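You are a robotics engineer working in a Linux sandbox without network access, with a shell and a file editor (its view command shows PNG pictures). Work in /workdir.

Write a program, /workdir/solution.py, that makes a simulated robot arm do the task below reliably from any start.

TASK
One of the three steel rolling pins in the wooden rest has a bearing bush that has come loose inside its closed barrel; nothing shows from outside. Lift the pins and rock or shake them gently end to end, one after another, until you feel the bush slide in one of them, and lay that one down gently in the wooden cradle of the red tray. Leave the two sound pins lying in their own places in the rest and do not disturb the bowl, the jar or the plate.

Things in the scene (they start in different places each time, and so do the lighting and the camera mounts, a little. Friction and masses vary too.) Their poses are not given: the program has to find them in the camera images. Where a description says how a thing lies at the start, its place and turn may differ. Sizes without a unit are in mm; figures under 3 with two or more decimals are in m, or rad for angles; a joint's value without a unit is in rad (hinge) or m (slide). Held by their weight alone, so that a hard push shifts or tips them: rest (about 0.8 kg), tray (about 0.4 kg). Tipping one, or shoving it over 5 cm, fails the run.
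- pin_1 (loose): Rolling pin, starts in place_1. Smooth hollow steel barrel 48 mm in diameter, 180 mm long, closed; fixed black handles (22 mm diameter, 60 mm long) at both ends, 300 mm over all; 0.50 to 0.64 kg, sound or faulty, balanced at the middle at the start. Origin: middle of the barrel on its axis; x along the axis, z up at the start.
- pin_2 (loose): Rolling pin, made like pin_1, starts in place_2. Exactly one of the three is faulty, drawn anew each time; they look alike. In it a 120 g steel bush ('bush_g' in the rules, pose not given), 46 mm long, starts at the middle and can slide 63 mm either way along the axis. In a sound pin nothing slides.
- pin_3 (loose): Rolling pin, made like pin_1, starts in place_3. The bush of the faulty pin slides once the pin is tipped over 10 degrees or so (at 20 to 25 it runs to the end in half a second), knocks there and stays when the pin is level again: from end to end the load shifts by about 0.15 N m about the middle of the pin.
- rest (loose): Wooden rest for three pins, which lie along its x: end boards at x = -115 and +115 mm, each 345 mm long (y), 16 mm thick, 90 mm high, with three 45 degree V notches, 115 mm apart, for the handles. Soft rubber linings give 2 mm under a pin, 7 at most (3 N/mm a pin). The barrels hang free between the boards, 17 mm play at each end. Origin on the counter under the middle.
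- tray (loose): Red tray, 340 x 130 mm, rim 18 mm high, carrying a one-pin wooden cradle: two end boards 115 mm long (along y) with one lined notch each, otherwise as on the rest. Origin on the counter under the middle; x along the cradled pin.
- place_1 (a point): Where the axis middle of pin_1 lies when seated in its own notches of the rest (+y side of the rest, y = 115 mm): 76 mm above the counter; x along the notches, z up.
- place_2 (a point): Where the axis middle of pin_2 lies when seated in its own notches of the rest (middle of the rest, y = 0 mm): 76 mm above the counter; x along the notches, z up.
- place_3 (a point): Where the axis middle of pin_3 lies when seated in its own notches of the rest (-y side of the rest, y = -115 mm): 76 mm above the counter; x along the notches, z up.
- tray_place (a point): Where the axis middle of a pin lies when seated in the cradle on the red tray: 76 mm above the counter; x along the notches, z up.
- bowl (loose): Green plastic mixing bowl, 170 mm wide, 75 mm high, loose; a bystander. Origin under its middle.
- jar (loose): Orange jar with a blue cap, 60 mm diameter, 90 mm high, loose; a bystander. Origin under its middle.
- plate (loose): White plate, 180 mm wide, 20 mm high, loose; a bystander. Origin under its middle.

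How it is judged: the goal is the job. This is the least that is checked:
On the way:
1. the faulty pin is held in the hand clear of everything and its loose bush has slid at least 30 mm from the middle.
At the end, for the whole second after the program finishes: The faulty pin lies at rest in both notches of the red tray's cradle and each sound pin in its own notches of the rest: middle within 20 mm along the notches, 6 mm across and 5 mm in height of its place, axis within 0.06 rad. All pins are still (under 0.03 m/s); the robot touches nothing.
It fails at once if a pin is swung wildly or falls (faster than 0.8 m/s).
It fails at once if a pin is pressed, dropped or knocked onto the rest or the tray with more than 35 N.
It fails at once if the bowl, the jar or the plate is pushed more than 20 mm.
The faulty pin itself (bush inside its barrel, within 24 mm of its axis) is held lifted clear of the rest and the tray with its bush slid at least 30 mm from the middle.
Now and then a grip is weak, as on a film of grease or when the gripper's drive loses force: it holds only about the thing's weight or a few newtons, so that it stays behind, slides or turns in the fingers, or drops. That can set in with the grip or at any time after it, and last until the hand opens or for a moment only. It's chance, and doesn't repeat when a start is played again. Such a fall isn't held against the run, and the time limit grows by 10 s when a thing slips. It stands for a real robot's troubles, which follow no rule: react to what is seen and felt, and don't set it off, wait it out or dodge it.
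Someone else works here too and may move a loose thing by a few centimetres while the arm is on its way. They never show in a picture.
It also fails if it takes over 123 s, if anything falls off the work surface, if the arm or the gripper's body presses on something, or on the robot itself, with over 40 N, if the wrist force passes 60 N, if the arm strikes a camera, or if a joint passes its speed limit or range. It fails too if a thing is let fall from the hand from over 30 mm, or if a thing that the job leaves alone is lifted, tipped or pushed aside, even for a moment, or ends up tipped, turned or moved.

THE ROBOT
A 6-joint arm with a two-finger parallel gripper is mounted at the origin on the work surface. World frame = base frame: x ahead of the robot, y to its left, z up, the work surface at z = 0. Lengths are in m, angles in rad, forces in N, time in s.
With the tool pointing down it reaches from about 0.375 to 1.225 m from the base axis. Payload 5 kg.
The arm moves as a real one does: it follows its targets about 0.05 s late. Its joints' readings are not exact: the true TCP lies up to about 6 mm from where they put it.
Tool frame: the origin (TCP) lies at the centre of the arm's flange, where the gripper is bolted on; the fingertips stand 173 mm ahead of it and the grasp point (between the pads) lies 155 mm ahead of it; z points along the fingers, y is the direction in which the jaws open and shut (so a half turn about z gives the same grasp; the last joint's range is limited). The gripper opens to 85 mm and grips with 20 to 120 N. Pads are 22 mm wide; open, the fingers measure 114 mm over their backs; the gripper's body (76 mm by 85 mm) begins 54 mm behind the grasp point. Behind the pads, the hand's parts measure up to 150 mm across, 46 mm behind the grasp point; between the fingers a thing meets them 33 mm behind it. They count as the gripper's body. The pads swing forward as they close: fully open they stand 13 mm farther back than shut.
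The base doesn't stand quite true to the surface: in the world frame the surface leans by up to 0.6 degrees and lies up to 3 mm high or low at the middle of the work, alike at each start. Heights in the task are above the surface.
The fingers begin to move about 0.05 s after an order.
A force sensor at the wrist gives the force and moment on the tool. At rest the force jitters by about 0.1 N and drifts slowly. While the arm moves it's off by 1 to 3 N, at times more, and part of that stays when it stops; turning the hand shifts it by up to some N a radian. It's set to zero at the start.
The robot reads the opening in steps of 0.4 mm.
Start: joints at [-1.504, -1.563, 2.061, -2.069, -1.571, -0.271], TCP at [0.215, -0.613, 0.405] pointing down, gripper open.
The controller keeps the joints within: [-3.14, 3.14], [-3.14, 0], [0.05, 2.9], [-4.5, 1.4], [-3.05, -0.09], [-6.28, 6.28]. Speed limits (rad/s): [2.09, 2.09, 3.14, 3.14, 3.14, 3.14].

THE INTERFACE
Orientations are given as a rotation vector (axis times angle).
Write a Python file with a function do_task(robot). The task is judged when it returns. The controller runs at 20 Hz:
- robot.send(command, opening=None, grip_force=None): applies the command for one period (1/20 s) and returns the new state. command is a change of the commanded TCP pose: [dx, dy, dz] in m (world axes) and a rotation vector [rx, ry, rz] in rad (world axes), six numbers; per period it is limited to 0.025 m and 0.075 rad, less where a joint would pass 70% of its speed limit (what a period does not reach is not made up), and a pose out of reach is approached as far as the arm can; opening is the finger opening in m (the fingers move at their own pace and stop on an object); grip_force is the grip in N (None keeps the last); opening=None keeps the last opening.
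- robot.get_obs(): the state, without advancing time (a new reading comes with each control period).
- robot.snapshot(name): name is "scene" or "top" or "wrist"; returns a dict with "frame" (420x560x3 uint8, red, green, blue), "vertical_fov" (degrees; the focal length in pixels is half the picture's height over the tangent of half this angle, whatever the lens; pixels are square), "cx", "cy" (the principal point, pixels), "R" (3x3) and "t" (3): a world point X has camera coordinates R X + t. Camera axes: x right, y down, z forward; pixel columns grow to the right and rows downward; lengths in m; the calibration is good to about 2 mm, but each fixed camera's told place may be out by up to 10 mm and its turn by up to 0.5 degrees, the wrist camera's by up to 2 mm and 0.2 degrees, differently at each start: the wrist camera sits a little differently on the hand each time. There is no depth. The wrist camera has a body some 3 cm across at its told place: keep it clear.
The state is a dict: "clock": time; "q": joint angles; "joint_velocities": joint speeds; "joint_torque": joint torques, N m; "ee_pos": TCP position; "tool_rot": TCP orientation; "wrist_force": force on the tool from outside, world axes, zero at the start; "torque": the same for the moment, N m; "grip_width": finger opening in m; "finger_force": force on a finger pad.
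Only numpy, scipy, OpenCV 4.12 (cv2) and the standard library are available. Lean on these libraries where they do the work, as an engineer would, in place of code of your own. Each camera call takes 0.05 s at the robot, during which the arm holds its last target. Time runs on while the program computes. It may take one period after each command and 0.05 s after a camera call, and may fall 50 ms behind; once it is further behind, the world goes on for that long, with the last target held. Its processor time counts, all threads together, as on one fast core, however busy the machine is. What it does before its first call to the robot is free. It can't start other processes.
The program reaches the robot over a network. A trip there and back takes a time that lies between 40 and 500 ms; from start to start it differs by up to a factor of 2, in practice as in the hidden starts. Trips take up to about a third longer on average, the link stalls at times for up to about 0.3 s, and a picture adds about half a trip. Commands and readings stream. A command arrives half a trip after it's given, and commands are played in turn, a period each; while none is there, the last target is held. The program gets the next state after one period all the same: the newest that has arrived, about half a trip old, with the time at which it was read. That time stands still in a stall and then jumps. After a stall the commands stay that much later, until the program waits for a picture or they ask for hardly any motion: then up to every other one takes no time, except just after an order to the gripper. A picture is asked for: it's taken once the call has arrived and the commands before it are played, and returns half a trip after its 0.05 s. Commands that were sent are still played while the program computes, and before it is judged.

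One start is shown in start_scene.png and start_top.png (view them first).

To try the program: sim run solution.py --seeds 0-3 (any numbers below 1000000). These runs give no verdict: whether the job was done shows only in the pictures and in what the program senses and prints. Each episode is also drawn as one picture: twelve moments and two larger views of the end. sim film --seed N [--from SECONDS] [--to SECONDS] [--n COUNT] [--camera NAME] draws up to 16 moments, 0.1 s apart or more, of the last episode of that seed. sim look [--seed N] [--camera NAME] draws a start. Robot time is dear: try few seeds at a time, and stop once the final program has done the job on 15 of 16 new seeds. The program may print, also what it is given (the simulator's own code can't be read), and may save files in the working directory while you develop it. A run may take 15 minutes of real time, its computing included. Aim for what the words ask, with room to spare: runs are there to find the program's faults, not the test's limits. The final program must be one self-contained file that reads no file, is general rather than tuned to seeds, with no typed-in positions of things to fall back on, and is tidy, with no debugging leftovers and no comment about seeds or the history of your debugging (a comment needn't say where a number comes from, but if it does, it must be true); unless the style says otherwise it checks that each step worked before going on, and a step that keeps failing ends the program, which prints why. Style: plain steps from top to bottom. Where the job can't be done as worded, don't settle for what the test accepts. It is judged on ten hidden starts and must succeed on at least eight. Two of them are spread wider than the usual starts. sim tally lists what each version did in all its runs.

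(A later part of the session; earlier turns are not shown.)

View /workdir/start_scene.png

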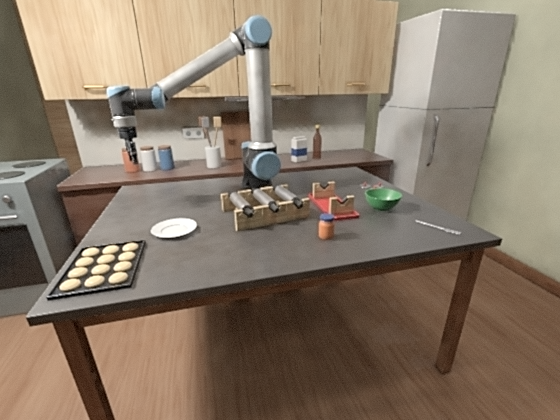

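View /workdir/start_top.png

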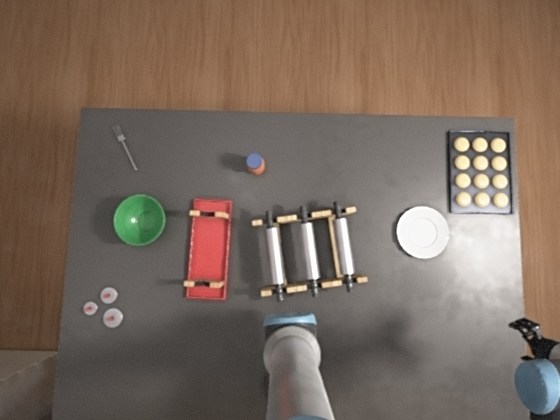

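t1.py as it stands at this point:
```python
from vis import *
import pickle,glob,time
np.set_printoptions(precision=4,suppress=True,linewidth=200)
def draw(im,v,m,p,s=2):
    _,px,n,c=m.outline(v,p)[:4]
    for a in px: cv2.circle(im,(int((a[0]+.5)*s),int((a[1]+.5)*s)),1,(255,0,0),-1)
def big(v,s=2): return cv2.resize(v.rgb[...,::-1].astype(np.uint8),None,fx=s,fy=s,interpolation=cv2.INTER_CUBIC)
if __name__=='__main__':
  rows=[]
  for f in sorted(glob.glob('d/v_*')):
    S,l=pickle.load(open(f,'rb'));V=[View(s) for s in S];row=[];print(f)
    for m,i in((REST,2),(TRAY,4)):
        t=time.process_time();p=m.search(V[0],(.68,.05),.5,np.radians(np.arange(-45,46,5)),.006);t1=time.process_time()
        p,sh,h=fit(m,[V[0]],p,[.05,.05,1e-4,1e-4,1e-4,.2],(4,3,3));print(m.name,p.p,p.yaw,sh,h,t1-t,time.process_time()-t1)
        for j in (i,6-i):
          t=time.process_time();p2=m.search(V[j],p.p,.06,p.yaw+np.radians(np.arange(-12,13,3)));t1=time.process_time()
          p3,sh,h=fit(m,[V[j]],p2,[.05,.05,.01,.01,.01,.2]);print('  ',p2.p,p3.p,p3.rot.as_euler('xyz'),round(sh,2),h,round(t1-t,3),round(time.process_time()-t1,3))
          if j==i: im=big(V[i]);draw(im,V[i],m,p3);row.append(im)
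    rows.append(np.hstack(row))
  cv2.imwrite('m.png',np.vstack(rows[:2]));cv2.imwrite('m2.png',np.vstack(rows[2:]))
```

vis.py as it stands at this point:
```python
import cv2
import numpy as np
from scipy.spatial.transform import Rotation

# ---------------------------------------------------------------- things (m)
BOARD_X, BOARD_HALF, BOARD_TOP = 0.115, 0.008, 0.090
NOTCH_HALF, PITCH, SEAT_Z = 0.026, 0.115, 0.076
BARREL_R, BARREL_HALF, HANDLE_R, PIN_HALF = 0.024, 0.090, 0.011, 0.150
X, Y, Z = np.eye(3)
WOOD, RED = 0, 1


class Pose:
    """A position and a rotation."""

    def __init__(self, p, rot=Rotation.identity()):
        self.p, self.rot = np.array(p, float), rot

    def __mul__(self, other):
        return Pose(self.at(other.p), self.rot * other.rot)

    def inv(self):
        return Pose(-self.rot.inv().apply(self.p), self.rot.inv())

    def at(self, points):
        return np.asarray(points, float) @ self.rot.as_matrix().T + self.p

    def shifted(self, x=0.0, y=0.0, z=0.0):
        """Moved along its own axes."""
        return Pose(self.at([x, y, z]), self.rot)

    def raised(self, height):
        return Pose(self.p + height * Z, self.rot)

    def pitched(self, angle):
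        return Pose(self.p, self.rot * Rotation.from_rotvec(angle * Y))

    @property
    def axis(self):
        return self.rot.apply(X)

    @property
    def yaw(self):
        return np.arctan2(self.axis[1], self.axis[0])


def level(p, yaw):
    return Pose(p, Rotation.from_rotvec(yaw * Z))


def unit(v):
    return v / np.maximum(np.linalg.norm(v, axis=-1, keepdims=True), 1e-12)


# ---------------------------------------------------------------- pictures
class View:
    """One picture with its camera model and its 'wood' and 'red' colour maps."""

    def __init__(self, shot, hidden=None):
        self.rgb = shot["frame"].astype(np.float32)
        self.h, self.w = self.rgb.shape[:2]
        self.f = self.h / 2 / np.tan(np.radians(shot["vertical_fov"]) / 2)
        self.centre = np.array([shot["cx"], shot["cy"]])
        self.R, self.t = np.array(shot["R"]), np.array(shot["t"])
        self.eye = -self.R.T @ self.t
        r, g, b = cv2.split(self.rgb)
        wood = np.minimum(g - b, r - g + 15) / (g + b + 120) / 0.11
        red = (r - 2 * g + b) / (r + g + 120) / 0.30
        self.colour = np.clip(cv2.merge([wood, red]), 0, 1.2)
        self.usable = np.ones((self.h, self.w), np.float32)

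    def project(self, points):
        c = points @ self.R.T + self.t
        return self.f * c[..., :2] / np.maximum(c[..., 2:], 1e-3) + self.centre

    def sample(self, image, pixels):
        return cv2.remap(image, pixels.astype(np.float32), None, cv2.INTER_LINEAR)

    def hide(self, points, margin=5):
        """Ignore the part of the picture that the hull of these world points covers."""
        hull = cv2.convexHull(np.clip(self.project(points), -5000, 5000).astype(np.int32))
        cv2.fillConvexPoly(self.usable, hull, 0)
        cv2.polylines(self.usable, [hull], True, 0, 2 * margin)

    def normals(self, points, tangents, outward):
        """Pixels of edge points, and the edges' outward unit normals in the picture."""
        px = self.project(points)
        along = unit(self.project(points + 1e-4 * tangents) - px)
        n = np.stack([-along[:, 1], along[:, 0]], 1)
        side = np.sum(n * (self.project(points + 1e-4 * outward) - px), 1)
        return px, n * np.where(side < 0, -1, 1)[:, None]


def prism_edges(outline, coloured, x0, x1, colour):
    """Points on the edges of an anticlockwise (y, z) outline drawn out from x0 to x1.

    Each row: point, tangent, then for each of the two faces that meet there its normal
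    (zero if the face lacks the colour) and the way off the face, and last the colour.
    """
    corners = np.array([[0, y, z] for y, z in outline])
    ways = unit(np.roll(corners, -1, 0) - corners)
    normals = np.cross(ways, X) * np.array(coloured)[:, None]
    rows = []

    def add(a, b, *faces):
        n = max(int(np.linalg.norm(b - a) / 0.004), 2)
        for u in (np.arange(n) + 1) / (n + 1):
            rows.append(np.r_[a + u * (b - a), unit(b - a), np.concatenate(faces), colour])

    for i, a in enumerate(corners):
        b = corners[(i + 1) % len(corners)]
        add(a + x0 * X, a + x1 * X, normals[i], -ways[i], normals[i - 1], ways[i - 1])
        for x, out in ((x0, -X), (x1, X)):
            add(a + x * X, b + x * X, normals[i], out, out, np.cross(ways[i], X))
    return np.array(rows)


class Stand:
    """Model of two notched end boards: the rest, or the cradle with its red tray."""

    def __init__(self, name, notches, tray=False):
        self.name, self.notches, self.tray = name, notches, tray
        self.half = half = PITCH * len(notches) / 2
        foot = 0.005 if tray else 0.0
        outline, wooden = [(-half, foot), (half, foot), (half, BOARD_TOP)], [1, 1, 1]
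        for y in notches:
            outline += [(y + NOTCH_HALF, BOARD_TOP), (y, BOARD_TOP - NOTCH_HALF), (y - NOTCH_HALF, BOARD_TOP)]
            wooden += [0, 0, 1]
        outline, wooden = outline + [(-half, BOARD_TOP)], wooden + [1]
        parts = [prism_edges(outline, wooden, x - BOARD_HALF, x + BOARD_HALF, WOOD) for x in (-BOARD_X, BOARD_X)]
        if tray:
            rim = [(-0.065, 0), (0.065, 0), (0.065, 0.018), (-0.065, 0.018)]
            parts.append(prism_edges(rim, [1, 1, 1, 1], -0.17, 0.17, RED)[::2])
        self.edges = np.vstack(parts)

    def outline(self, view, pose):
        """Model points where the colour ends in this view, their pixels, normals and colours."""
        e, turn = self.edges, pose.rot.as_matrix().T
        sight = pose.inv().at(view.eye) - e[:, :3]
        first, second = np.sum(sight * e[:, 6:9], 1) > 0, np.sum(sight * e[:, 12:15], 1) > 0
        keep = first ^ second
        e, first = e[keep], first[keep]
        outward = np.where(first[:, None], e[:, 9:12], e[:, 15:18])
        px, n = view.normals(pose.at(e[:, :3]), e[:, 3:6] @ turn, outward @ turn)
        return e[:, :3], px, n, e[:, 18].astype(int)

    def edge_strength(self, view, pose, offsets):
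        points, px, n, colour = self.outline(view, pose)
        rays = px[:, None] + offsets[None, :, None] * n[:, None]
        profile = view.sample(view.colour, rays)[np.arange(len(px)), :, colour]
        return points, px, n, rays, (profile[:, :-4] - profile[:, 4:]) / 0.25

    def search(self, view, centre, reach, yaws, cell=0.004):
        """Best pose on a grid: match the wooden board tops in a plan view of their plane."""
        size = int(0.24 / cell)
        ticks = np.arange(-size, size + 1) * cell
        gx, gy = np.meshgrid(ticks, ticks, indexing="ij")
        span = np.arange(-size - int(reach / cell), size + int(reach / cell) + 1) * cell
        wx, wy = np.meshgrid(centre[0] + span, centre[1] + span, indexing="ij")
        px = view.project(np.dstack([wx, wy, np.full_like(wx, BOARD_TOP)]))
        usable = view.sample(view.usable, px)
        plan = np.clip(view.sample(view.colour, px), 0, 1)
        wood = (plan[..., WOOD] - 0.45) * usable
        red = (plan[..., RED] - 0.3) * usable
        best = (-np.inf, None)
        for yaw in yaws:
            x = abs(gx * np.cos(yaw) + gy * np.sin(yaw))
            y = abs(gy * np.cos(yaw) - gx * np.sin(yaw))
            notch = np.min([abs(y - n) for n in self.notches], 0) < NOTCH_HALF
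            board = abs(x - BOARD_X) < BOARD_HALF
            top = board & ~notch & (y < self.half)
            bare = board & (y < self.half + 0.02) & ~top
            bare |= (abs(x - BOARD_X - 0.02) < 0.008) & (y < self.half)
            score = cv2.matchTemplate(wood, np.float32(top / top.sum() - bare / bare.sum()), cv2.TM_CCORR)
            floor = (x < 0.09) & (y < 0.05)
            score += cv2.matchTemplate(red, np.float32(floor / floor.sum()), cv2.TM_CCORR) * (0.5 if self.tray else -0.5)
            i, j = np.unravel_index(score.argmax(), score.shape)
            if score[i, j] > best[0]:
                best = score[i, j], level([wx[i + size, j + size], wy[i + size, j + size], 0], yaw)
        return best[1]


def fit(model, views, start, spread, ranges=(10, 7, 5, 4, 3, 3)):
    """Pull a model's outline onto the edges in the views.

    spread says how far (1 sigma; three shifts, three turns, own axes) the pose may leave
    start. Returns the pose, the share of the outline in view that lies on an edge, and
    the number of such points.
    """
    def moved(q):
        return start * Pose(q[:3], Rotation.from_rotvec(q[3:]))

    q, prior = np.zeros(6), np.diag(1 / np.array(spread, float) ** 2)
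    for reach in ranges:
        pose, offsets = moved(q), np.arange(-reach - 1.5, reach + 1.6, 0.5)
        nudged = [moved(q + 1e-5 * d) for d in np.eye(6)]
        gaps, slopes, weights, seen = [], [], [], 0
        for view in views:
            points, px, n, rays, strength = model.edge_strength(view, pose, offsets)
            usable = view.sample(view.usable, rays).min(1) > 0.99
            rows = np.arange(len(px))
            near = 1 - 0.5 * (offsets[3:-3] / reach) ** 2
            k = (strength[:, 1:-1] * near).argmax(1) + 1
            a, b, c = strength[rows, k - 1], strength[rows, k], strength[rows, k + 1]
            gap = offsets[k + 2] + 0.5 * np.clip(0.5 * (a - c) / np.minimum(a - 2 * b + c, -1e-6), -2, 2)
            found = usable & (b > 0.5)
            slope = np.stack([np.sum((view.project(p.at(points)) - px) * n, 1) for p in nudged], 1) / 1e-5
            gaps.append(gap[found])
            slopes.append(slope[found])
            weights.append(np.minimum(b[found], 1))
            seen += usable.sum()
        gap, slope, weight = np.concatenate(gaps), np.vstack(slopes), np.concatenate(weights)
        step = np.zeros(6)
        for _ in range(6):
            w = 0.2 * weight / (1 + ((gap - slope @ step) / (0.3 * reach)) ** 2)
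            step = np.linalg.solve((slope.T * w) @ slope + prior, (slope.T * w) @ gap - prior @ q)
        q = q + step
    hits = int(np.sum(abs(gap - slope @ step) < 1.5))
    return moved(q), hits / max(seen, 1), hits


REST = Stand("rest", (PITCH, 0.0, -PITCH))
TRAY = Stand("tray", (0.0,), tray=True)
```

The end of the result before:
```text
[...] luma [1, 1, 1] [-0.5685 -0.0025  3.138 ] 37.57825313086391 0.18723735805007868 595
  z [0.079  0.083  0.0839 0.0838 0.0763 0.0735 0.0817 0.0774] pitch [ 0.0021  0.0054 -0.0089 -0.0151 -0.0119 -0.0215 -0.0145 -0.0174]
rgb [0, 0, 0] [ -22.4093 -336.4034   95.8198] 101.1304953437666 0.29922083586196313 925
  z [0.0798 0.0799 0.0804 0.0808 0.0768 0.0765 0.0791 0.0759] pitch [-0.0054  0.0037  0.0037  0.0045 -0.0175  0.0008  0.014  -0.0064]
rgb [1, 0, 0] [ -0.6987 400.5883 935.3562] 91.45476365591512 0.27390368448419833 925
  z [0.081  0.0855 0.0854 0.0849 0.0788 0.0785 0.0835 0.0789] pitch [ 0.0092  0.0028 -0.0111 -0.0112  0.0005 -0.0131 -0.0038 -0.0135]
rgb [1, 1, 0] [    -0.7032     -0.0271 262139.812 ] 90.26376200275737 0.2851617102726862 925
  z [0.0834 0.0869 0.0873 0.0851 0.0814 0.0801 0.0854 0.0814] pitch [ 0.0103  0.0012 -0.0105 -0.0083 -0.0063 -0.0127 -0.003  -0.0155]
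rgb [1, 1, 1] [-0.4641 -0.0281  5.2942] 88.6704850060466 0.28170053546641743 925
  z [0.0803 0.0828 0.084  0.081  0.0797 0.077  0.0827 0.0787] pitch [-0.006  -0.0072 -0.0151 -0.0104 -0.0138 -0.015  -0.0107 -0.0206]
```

```bash
cd /workdir; python3 - <<'E'
s=open('vis.py').read()
s=s.replace('''        profile = view.sample(view.colour, rays)[np.arange(len(px)), :, colour]
        return points, px, n, rays, (profile[:, :-4] - profile[:, 4:]) / 0.25
''','''        tint = view.sample(view.colour, rays)[np.arange(len(px)), :, colour]
        ends = np.clip((tint[:, :-8] - tint[:, 8:] - 0.1) / 0.4, 0, 1)
        rgb = view.sample(view.rgb, rays)
        return points, px, n, rays, ends * np.linalg.norm(rgb[:, 2:-6] - rgb[:, 6:-2], axis=2) / 40
''')
s=s.replace("np.arange(-reach - 1.5, reach + 1.6, 0.5)","np.arange(-reach - 2.5, reach + 2.6, 0.5)").replace("offsets[3:-3]","offsets[5:-5]").replace("offsets[k + 2]","offsets[k + 4]").replace("-1e-6), -2, 2)","-1e-6), -1, 1)")
s=s.replace('''def fit(model''','''class Pin:
    """Model of a rolling pin: the sides and ends of its barrel and handles."""

    def outline(self, view, pose):
        eye = pose.inv().at(view.eye)
        facing, distance = np.arctan2(eye[2], eye[1]), np.hypot(eye[1], eye[2])
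        rows = []

        def add(x, radius, angle, side):
            out = np.array([0, np.cos(angle), np.sin(angle)])
            rows.append(np.r_[x * X + radius * out, *((X, out) if side else (np.cross(X, out), np.sign(x) * X))])

        for sign in (-1, 1):
            for radius, xs in ((BARREL_R, np.arange(0.004, 0.088, 0.008)), (HANDLE_R, np.arange(0.104, 0.148, 0.004))):
                for x in np.r_[xs, -xs]:
                    add(x, radius, facing + sign * np.arccos(min(radius / distance, 1)), True)
            for angle in np.linspace(-1, 1, 15):
                add(sign * BARREL_HALF, BARREL_R, facing + angle, False)
            for angle in np.linspace(-0.8, 0.8, 7):
                add(sign * PIN_HALF, HANDLE_R, facing + angle, False)
        e, turn = np.array(rows), pose.rot.as_matrix().T
        px, n = view.normals(pose.at(e[:, :3]), e[:, 3:6] @ turn, e[:, 6:9] @ turn)
        return e[:, :3], px, n, e

    def edge_strength(self, view, pose, offsets):
        points, px, n, _ = self.outline(view, pose)
        rays = px[:, None] + offsets[None, :, None] * n[:, None]
        along = np.stack([-n[:, 1], n[:, 0]], 1)[:, None]
        rgb = np.mean([view.sample(view.rgb, rays + k * along) for k in (-3, -1, 1, 3)], 0)
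        step = rgb[:, 3:-5] - rgb[:, 5:-3]
        trend = (rgb[:, :-8] - rgb[:, 8:]) / 4
        return points, px, n, rays, np.sqrt(np.linalg.norm(step - 0.7 * trend, axis=2) / 12)


def fit(model''')
s+="PIN = Pin()\n"
open('vis.py','w').write(s)
E
cat > t3.py <<'E'
from t1 import *
rows=[]
for f in sorted(glob.glob('d/v_*')):
    S,l=pickle.load(open(f,'rb'));V=[View(s) for s in S];print(f)
    p=REST.search(V[0],(.68,.05),.5,np.radians(np.arange(-45,46,5)),.006)
    p=REST.search(V[2],p.p,.06,p.yaw+np.radians(np.arange(-12,13,3)))
    p,sh,h=fit(REST,[V[2]],p,[.05,.05,.005,.005,.005,.2]);print(p.p,p.rot.as_euler('xyz'),sh,h)
    im=big(V[2])
    for y in REST.notches:
        s=p.shifted(0,y,SEAT_Z)
        q,sh,h=fit(PIN,[V[2]],s,[.02,.01,.01,1e-4,.05,.05]);d=s.inv()*q;print('   ',d.p,d.rot.as_rotvec(),sh,h);draw(im,V[2],PIN,q)
    rows.append(im)
cv2.imwrite('m.png',np.vstack([np.hstack(rows[:2]),np.hstack(rows[2:])]))
E
OMP_NUM_THREADS=1 python3 t3.py
cat > rec.py <<'E'


import pickle as _pk
_task = do_task
class _Rec:
    def __init__(s, r): s.r, s.log, s.shots = r, [], []
    def get_obs(s): return s.r.get_obs()
    def send(s, c, opening=None, grip_force=None):
        o = s.r.send(c, opening=opening, grip_force=grip_force); s.log.append(dict(o, cmd=np.array(c), op=opening)); return o
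    def snapshot(s, n):
        x = s.r.snapshot(n); s.shots.append(dict(x, name=n, obs=s.r.get_obs())); return x
def do_task(robot):
    r = _Rec(robot)
    try: _task(r)
    finally:
        k = int(r.shots[0]['frame'].sum()); print('rec', k, 'end', robot.get_obs()['clock'])
        _pk.dump((r.shots, r.log), open('d/r_%d.pk' % k, 'wb'))
E
cat > e2.py <<'E'
np.set_printoptions(precision=4,suppress=True,linewidth=200)
FLANGE=Pose([0,0,.156],Rotation.from_rotvec(np.pi*X))
class Arm:
    def __init__(s,r):
        s.r=r;s.o=r.get_obs();s.goal=s.hand
    @property
    def hand(s): return Pose(s.o['ee_pos'],Rotation.from_rotvec(s.o['tool_rot']))*FLANGE.inv()
    def step(s,h,**k):
        a,b=s.goal*FLANGE,h*FLANGE
        s.o=s.r.send(np.r_[b.p-a.p,(b.rot*a.rot.inv()).as_rotvec()],**k);s.goal=h
    def hold(s,n,**k):
        for i in range(n): s.step(s.goal,**k)
    def move(s,h,v=.3,w=.8):
        a=s.goal;rv=(h.rot*a.rot.inv()).as_rotvec();d=np.linalg.norm(h.p-a.p)
        T=max(1.57*d/v,1.57*np.linalg.norm(rv)/w,2.2*np.sqrt(d/.8),.2);n=int(T*20)+1
        for i in range(1,n+1):
            u=.5-.5*np.cos(np.pi*i/n);s.step(Pose(a.p+u*(h.p-a.p),Rotation.from_rotvec(u*rv)*a.rot))
    def settle(s):
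        for i in range(40):
            s.hold(1)
            d=s.goal.inv()*s.hand
            if np.linalg.norm(d.p)<4e-4 and d.rot.magnitude()<2e-3:return
        print('unsettled',d.p)
    def feel(s,n=6):
        s.settle();W=[]
        for i in range(n): s.hold(1);W.append(np.r_[s.o['wrist_force'],s.o['torque']])
        W=np.mean(W[2:],0);R=s.goal.rot.inv();F=R.apply(W[:3]);M=R.apply(W[3:])
        return np.r_[F,M+np.cross([0,0,.156],F)]
    def look(s):
        s.hold(3);return View(s.r.snapshot('wrist'))
    def lower(s,h):
        s.move(h.raised(.01),.15);f0=s.feel()
        for i in range(120):
            if s.o['wrist_force'][2]-f0[2]>5:break
            z=max(s.goal.p[2]-.0006,s.hand.p[2]-.004);s.step(s.goal.raised(z-s.goal.p[2]))
        print('contact',s.hand.p[2]-h.p[2],s.goal.p[2]-h.p[2],s.feel()-f0)
def loc(m,v,p):
    p=m.search(v,p.p,.06,p.yaw+np.radians(np.arange(-12,13,3)))
    p,sh,h=fit(m,[v],p,[.05,.05,.005,.005,.005,.2]);print(m.name,p.at([0,0,.076]),p.rot.as_euler('xyz'),round(sh,2),h);return p
def do_task(robot):
    a=Arm(robot);top=View(robot.snapshot('top'))
    rest,tray=[m.search(top,(.68,.05),.5,np.radians(np.arange(-45,46,5)),.006) for m in (REST,TRAY)]
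    a.move(rest.shifted(.06,0,.36),.45);rest=loc(REST,a.look(),rest)
    for y in REST.notches:
        a.move(level(rest.at([.045,y,.20]),rest.yaw));rest=loc(REST,a.look(),rest)
        seat=level(rest.at([0,y,SEAT_Z]),rest.yaw)
        a.move(seat.raised(.06));a.move(seat,.12);f0=a.feel();print('t',a.o['clock'],f0)
        a.hold(20,opening=.03,grip_force=70);print('closed',a.feel()-f0,a.o['grip_width'],a.o['finger_force'])
        a.look()
        up=seat.raised(.095);a.move(up,.15);m0=a.feel()-f0;print('up',m0);a.look()
        M=[]
        for sg in(1,-1):
            a.move(up.pitched(sg*.43));a.hold(8);a.move(up);M.append(a.feel()-f0);print('rock',M[-1],a.o['grip_width'])
        bad=abs(M[0][4]-M[1][4])>.08
        a.move(up.shifted(.04));a.look()
        if bad:
            a.move(level(tray.at([.05,.0,.25]),tray.yaw),.25);tray=loc(TRAY,a.look(),tray)
            a.move(level(tray.at([.05,-.07,.25]),tray.yaw),.25);tray=loc(TRAY,a.look(),tray)
            seat=level(tray.at([0,0,SEAT_Z]),tray.yaw)
        a.move(seat.raised(.095));a.lower(seat);a.hold(16,opening=.085);a.move(seat.raised(.07));a.move(seat.shifted(.045,0,.124));a.look()
        if bad:break
E
cat vis.py e2.py rec.py > x.py; sim run x.py --seeds 5-6
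```

View /workdir/m.png

```text
d/v_72774324.pk
[0.5675 0.0208 0.0034] [-0.0026  0.0041  0.1108] 0.4735772357723577 233
    [-0.      0.0009 -0.002 ] [-0.     -0.0025 -0.0045] 0.9924242424242424 131
    [-0.0001  0.0008 -0.0011] [-0.     -0.0071 -0.0036] 0.9848484848484849 130
    [0.0007 0.0002 0.0031] [-0.     -0.0269 -0.0042] 1.0 125
d/v_73091708.pk
[ 0.4251 -0.0468  0.0058] [-0.0021  0.0016 -0.0539] 0.5238095238095238 264
    [-0.0007  0.0015 -0.0025] [-0.      0.012   0.0041] 0.8712121212121212 115
    [ 0.0011 -0.      0.0012] [-0.     -0.0032  0.0028] 0.9545454545454546 126
    [0.001  0.0002 0.0011] [-0.     -0.0022  0.0006] 0.9393939393939394 124
d/v_80858983.pk
[ 0.6205 -0.1703  0.0018] [-0.0007  0.0007 -0.0913] 0.44173441734417346 163
    [ 0.0008 -0.0053  0.0011] [ 0.     -0.0215 -0.033 ] 0.7766990291262136 80
    [ 0.0008 -0.0008  0.0025] [ 0.     -0.0192  0.0037] 0.9439252336448598 101
    [ 0.0005 -0.0013  0.0027] [-0.     -0.0109  0.0041] 0.9107142857142857 102
d/v_83771368.pk
[ 0.5483 -0.1543  0.0043] [-0.0017  0.0016  0.1762] 0.5218253968253969 263
    [ 0.0001  0.0007 -0.0011] [0.     0.0125 0.0014] 0.8333333333333334 110
    [ 0.0003  0.0002 -0.0004] [-0.      0.0015  0.0014] 0.946969696969697 125
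    [ 0.0004 -0.0003  0.001 ] [-0.      0.0009  0.0001] 0.8106060606060606 107
seed 5: ran (40.29 s)
  peaks (forces smoothed over 0.04 s; joint_speed as a share of its limit): {'wrist_N': 44.87, 'joint_speed': 0.36}
  printed:
    rest [ 0.6204 -0.1705  0.0785] [-0.0013 -0.0028 -0.0932] 0.47 237
    rest [ 0.6811 -0.1505  0.0758] [-0.0002 -0.0007  0.143 ] 0.1 26
    unsettled [ 0.0004 -0.0007  0.0005]
    t 9.1 [-2.1578 -8.003   5.0195 -1.0064  0.1399 -0.1289]
    unsettled [ 0.0004 -0.0005  0.0006]
    closed [ 0.4072  4.8963  2.6855  0.679   0.0165 -0.7545] 0.049914 68.2747907366138
    up [  1.9548   7.5295 -11.2371   1.0045  -0.4005   0.1489]
    unsettled [-0.0004  0.0002 -0.0005]
    rock [  2.2901   7.4932 -11.0354   1.0154  -0.2931   0.1373] 0.04956
    unsettled [-0.0003  0.0002 -0.0005]
    rock [  1.9656   7.568  -10.8161   0.9856  -0.4645   0.1483] 0.04956
    tray [0.5309 0.1798 0.0756] [-0.0003 -0.0019 -0.1885] 0.23 75
    tray [0.5306 0.1784 0.0783] [ 0.0013 -0.0029 -0.1892] 0.47 154
    unsettled [0.0004 0.0002 0.0006]
    unsettled [0.0017 0.0008 0.002 ]
    contact 0.01001895328899037 0.006397519505119645 [-6.2508  2.9617 28.0884  0.3911  0.8995  0.3757]
    rec 80858983 end 38.8417
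seed 6: ran (64.13 s, 0.05 s of it while the program computed)
  peaks (forces smoothed over 0.04 s; joint_speed as a share of its limit): {'wrist_N': 11.52, 'joint_speed': 0.4}
  printed:
    rest [ 0.4249 -0.0461  0.0815] [-0.0022  0.0009 -0.053 ] 0.48 242
    rest [ 0.4259 -0.0457  0.0821] [-0.0006  0.0003 -0.0542] 0.43 116
    t 7.4 [-0.6658 -0.1961  0.327   0.0239 -0.0883 -0.0125]
    closed [-1.5286  1.5931  3.3443  0.2118  0.197   0.0102] 0.046374 77.98836819827557
    unsettled [-0.0004  0.0001 -0.0005]
    up [-0.0455 -0.0605 -6.4835  0.003  -0.012  -0.0082]
    unsettled [-0.0004  0.0001 -0.0005]
    rock [ 0.1782  0.07   -6.5744 -0.013   0.0148 -0.0034] 0.046374
    unsettled [-0.0004  0.0001 -0.0005]
    rock [ 0.0206  0.0375 -6.2022 -0.0129 -0.0049  0.0028] 0.046374
    unsettled [-0.0004  0.0001 -0.0004]
    contact 0.00203662724837618 -0.0015679452951422312 [-7.4314  0.0765 14.486   0.0957  0.9494  0.0074]
    rest [ 0.4253 -0.0478  0.0817] [ 0.0001  0.0024 -0.0551] 0.23 86
    t 35.4 [-0.4628  0.07    0.1818 -0.012  -0.0641 -0.018 ]
    closed [-1.415   2.537   2.8093  0.3104  0.1695 -0.0039] 0.046728 61.780400038696826
    up [ 0.0533 -0.0962 -5.5211  0.0109  0.0017  0.0121]
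    unsettled [-0.0003  0.0002 -0.0004]
    rock [ 0.1264  0.0827 -5.5014 -0.0209  0.0828  0.015 ] 0.046374
    rock [-0.1327  0.0294 -5.6216 -0.0047 -0.1042 -0.0034] 0.046374
    tray [0.4289 0.3503 0.0782] [ 0.0005 -0.0012 -0.0733] 0.21 70
    tray [0.4289 0.3493 0.0799] [ 0.0007 -0.0006 -0.0716] 0.34 112
    unsettled [-0.0003 -0.0002 -0.0003]
    unsettled [0.0003 0.0004 0.0004]
    contact 0.0033458409995662103 0.00013376658670048724 [-2.5869  3.6026 12.77    0.3324  0.4144 -0.0682]
    rec 73091708 end 62.6667
seed 5 drawn, picture: /workdir/pics/film_7_5.png
seed 6 drawn, picture: /workdir/pics/film_7_6.png
2 run
```

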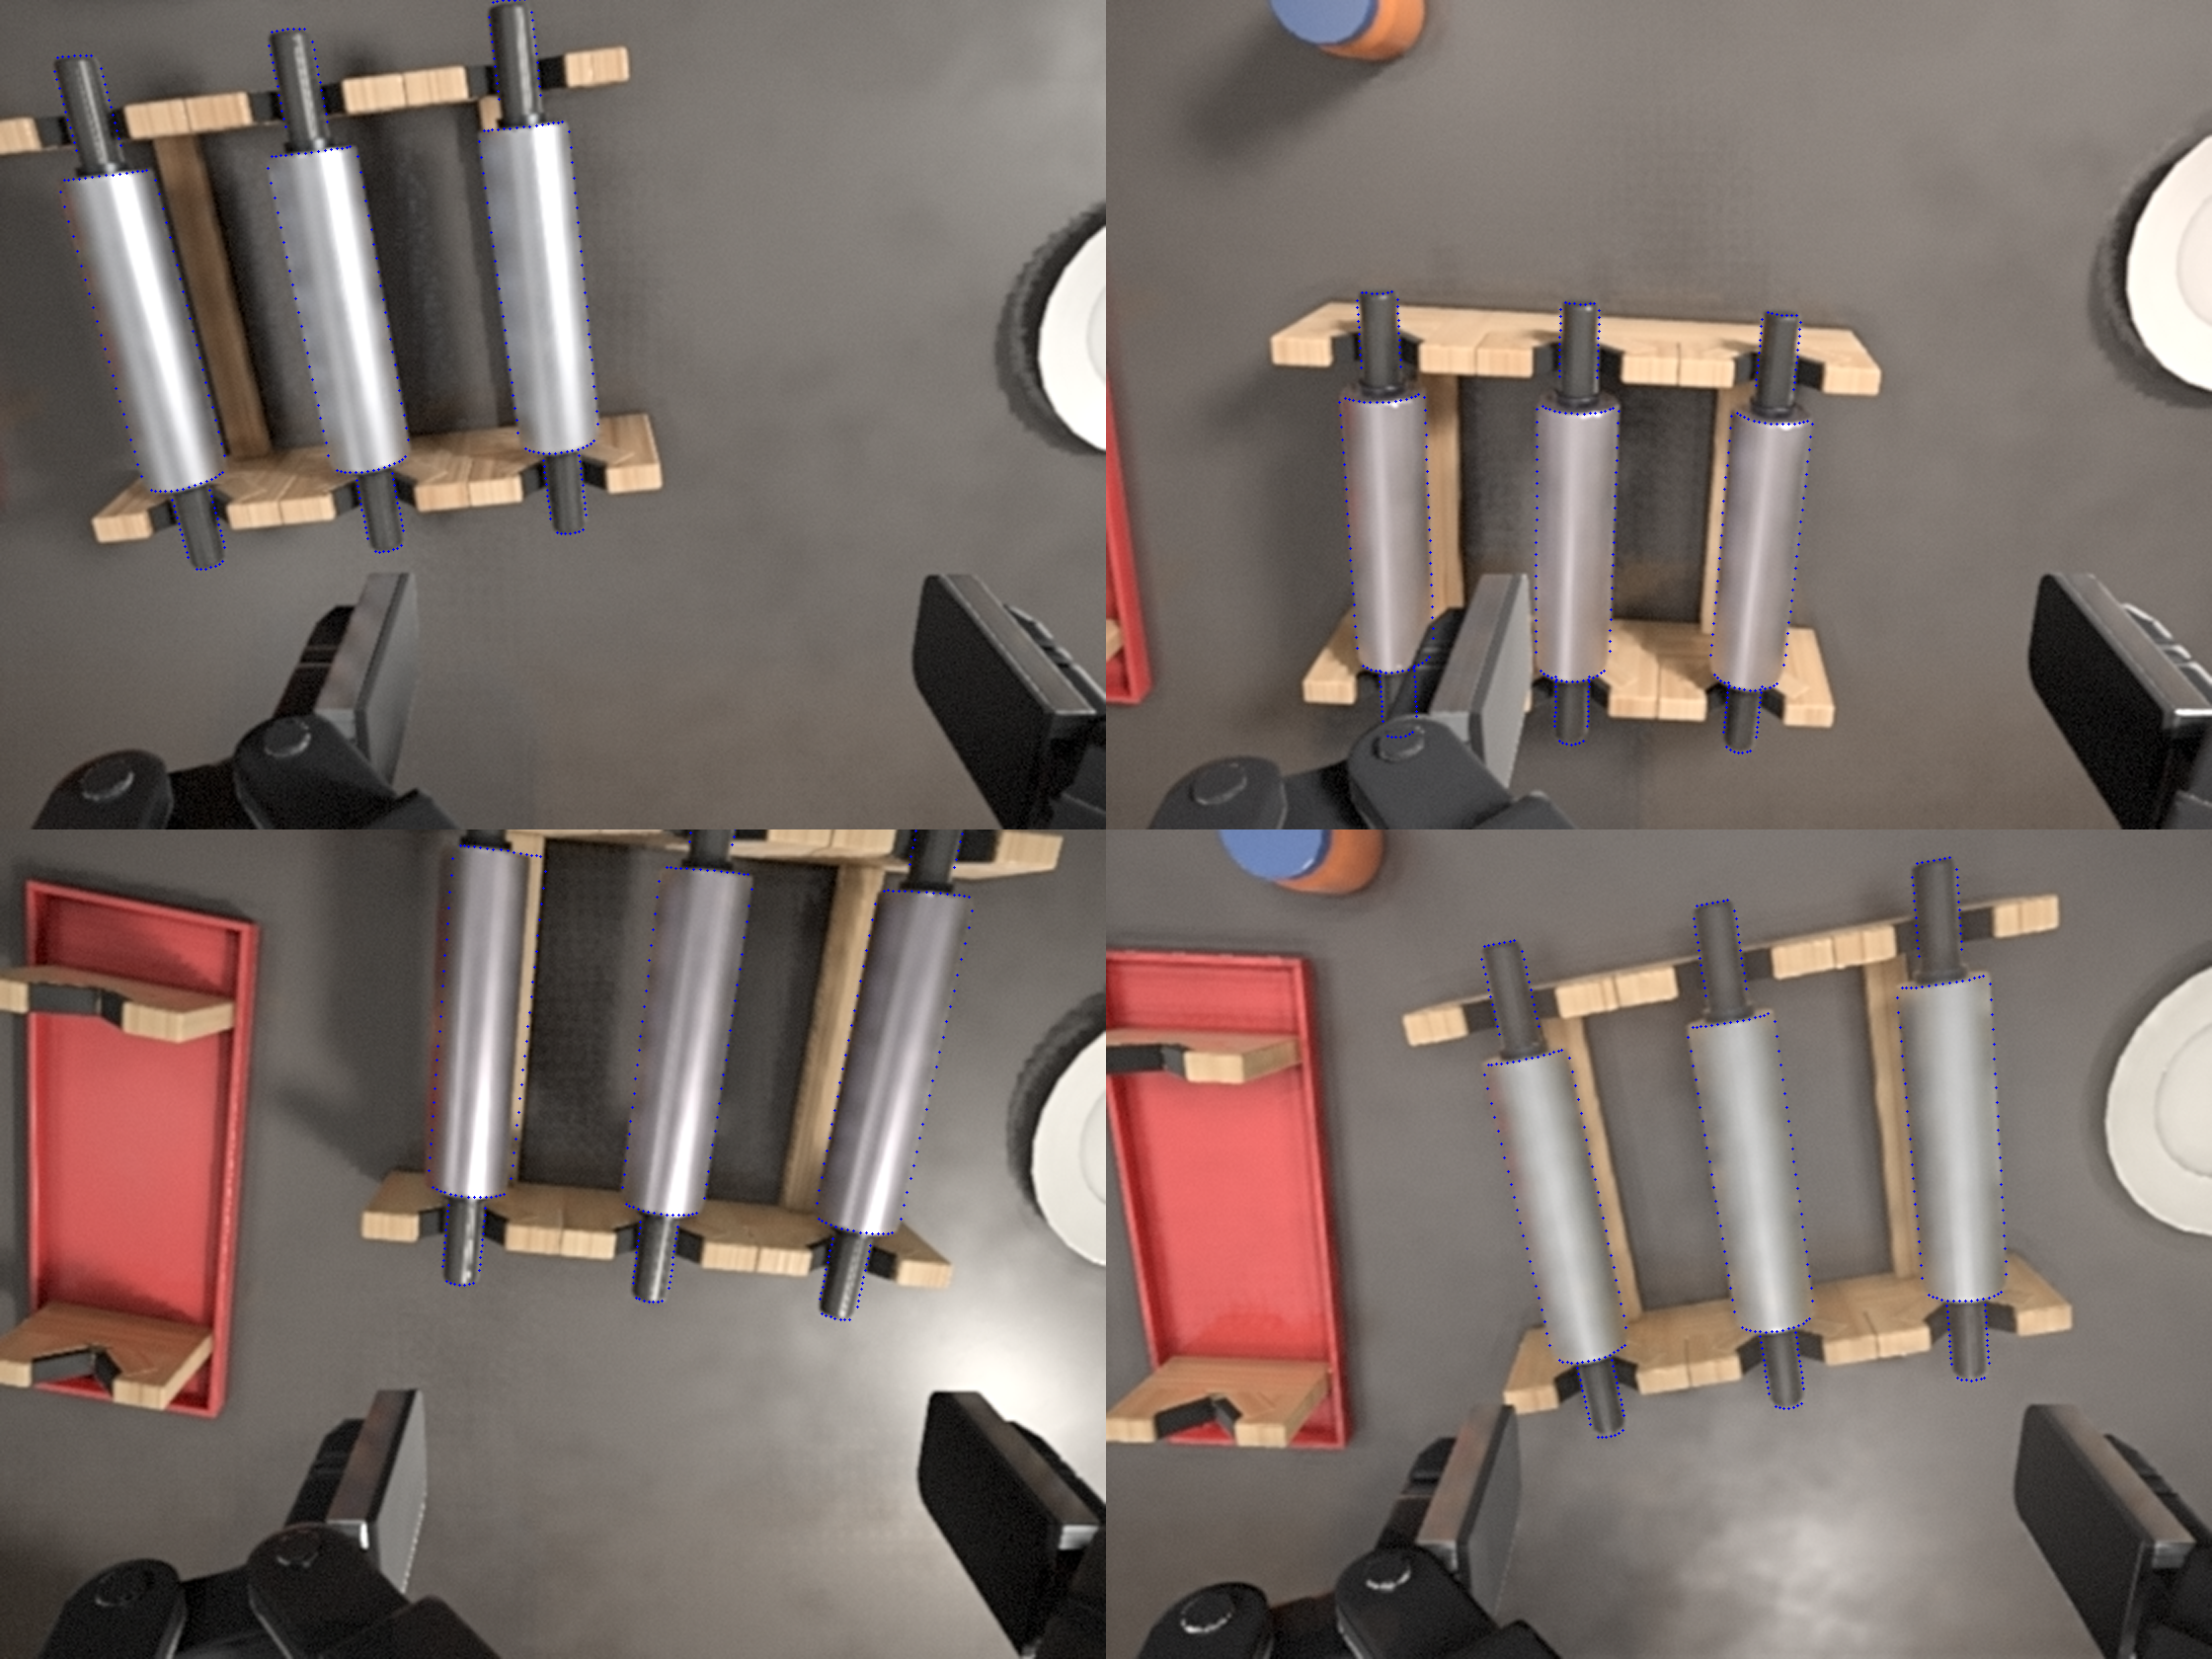

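```bash
cd /workdir; cat > show.py <<'E'
import cv2,numpy as np,pickle,sys
I=[]
for k in sys.argv[1:]:
    S,l=pickle.load(open(f'd/r_{k}.pk','rb'))
    for j,s in enumerate(S):
        im=s['frame'][...,::-1].copy();cv2.putText(im,f"{j} t={s['obs']['clock']:.1f}",(5,20),0,.7,(0,255,255),2);I.append(im)
while len(I)%4:I.append(0*I[0])
cv2.imwrite('m.png',np.vstack([np.hstack(I[i:i+4]) for i in range(0,len(I),4)]))
E
python3 show.py 80858983 73091708
cat > plot.py <<'E'
import numpy as np,pickle,sys,cv2
from scipy.spatial.transform import Rotation as Ro
S,l=pickle.load(open(f'd/r_{sys.argv[1]}.pk','rb'))
t0,t1=(float(sys.argv[2]),float(sys.argv[3])) if len(sys.argv)>2 else (0,999)
l=[o for o in l if t0<=o['clock']<=t1]
g=lambda k:np.array([o[k] for o in l]);t=g('clock');R=Ro.from_rotvec(g('tool_rot'))*Ro.from_rotvec([np.pi,0,0])
F=R.inv().apply(g('wrist_force'));M=R.inv().apply(g('torque'))+np.cross([0,0,.156],F)
P=g('ee_pos')+R.apply([0,0,-.156])
ch=[('z',P[:,2:]),('pitch',R.as_euler('xyz')[:,1:2]),('Fw',g('wrist_force')),('M',M),('width',g('grip_width')[:,None]),('finger',g('finger_force')[:,None])]
W,H=1800,220;im=np.full((H*len(ch)+20,W,3),255,np.uint8)
X=lambda u:(u-t[0])/(t[-1]-t[0])*(W-10)
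for s in range(int(t[0])+1,int(t[-1])+1):
    cv2.line(im,(int(X(s)),0),(int(X(s)),H*len(ch)),(230,)*3)
    if t[-1]-t[0]<45 or s%5==0:cv2.putText(im,str(s),(int(X(s))-8,H*len(ch)+15),0,.45,(0,0,0))
for i,(n,d) in enumerate(ch):
    lo,hi=d.min(),d.max()+1e-9;Y=lambda v:H*i+H-10-(v-lo)/(hi-lo)*(H-20)
    if lo<0<hi:cv2.line(im,(0,int(Y(0))),(W,int(Y(0))),(180,)*3)
    for c in range(d.shape[1]):cv2.polylines(im,[np.c_[X(t),Y(d[:,c])].astype(np.int32)],False,[(0,0,255),(0,150,0),(255,0,0)][c],1,cv2.LINE_AA)
    cv2.putText(im,f'{n} {lo:.3f}..{hi:.3f}',(5,H*i+18),0,.6,(0,0,0))
cv2.imwrite('p.png',im)
E
python3 plot.py 73091708 5 63
```

View /workdir/m.png

View /workdir/p.png

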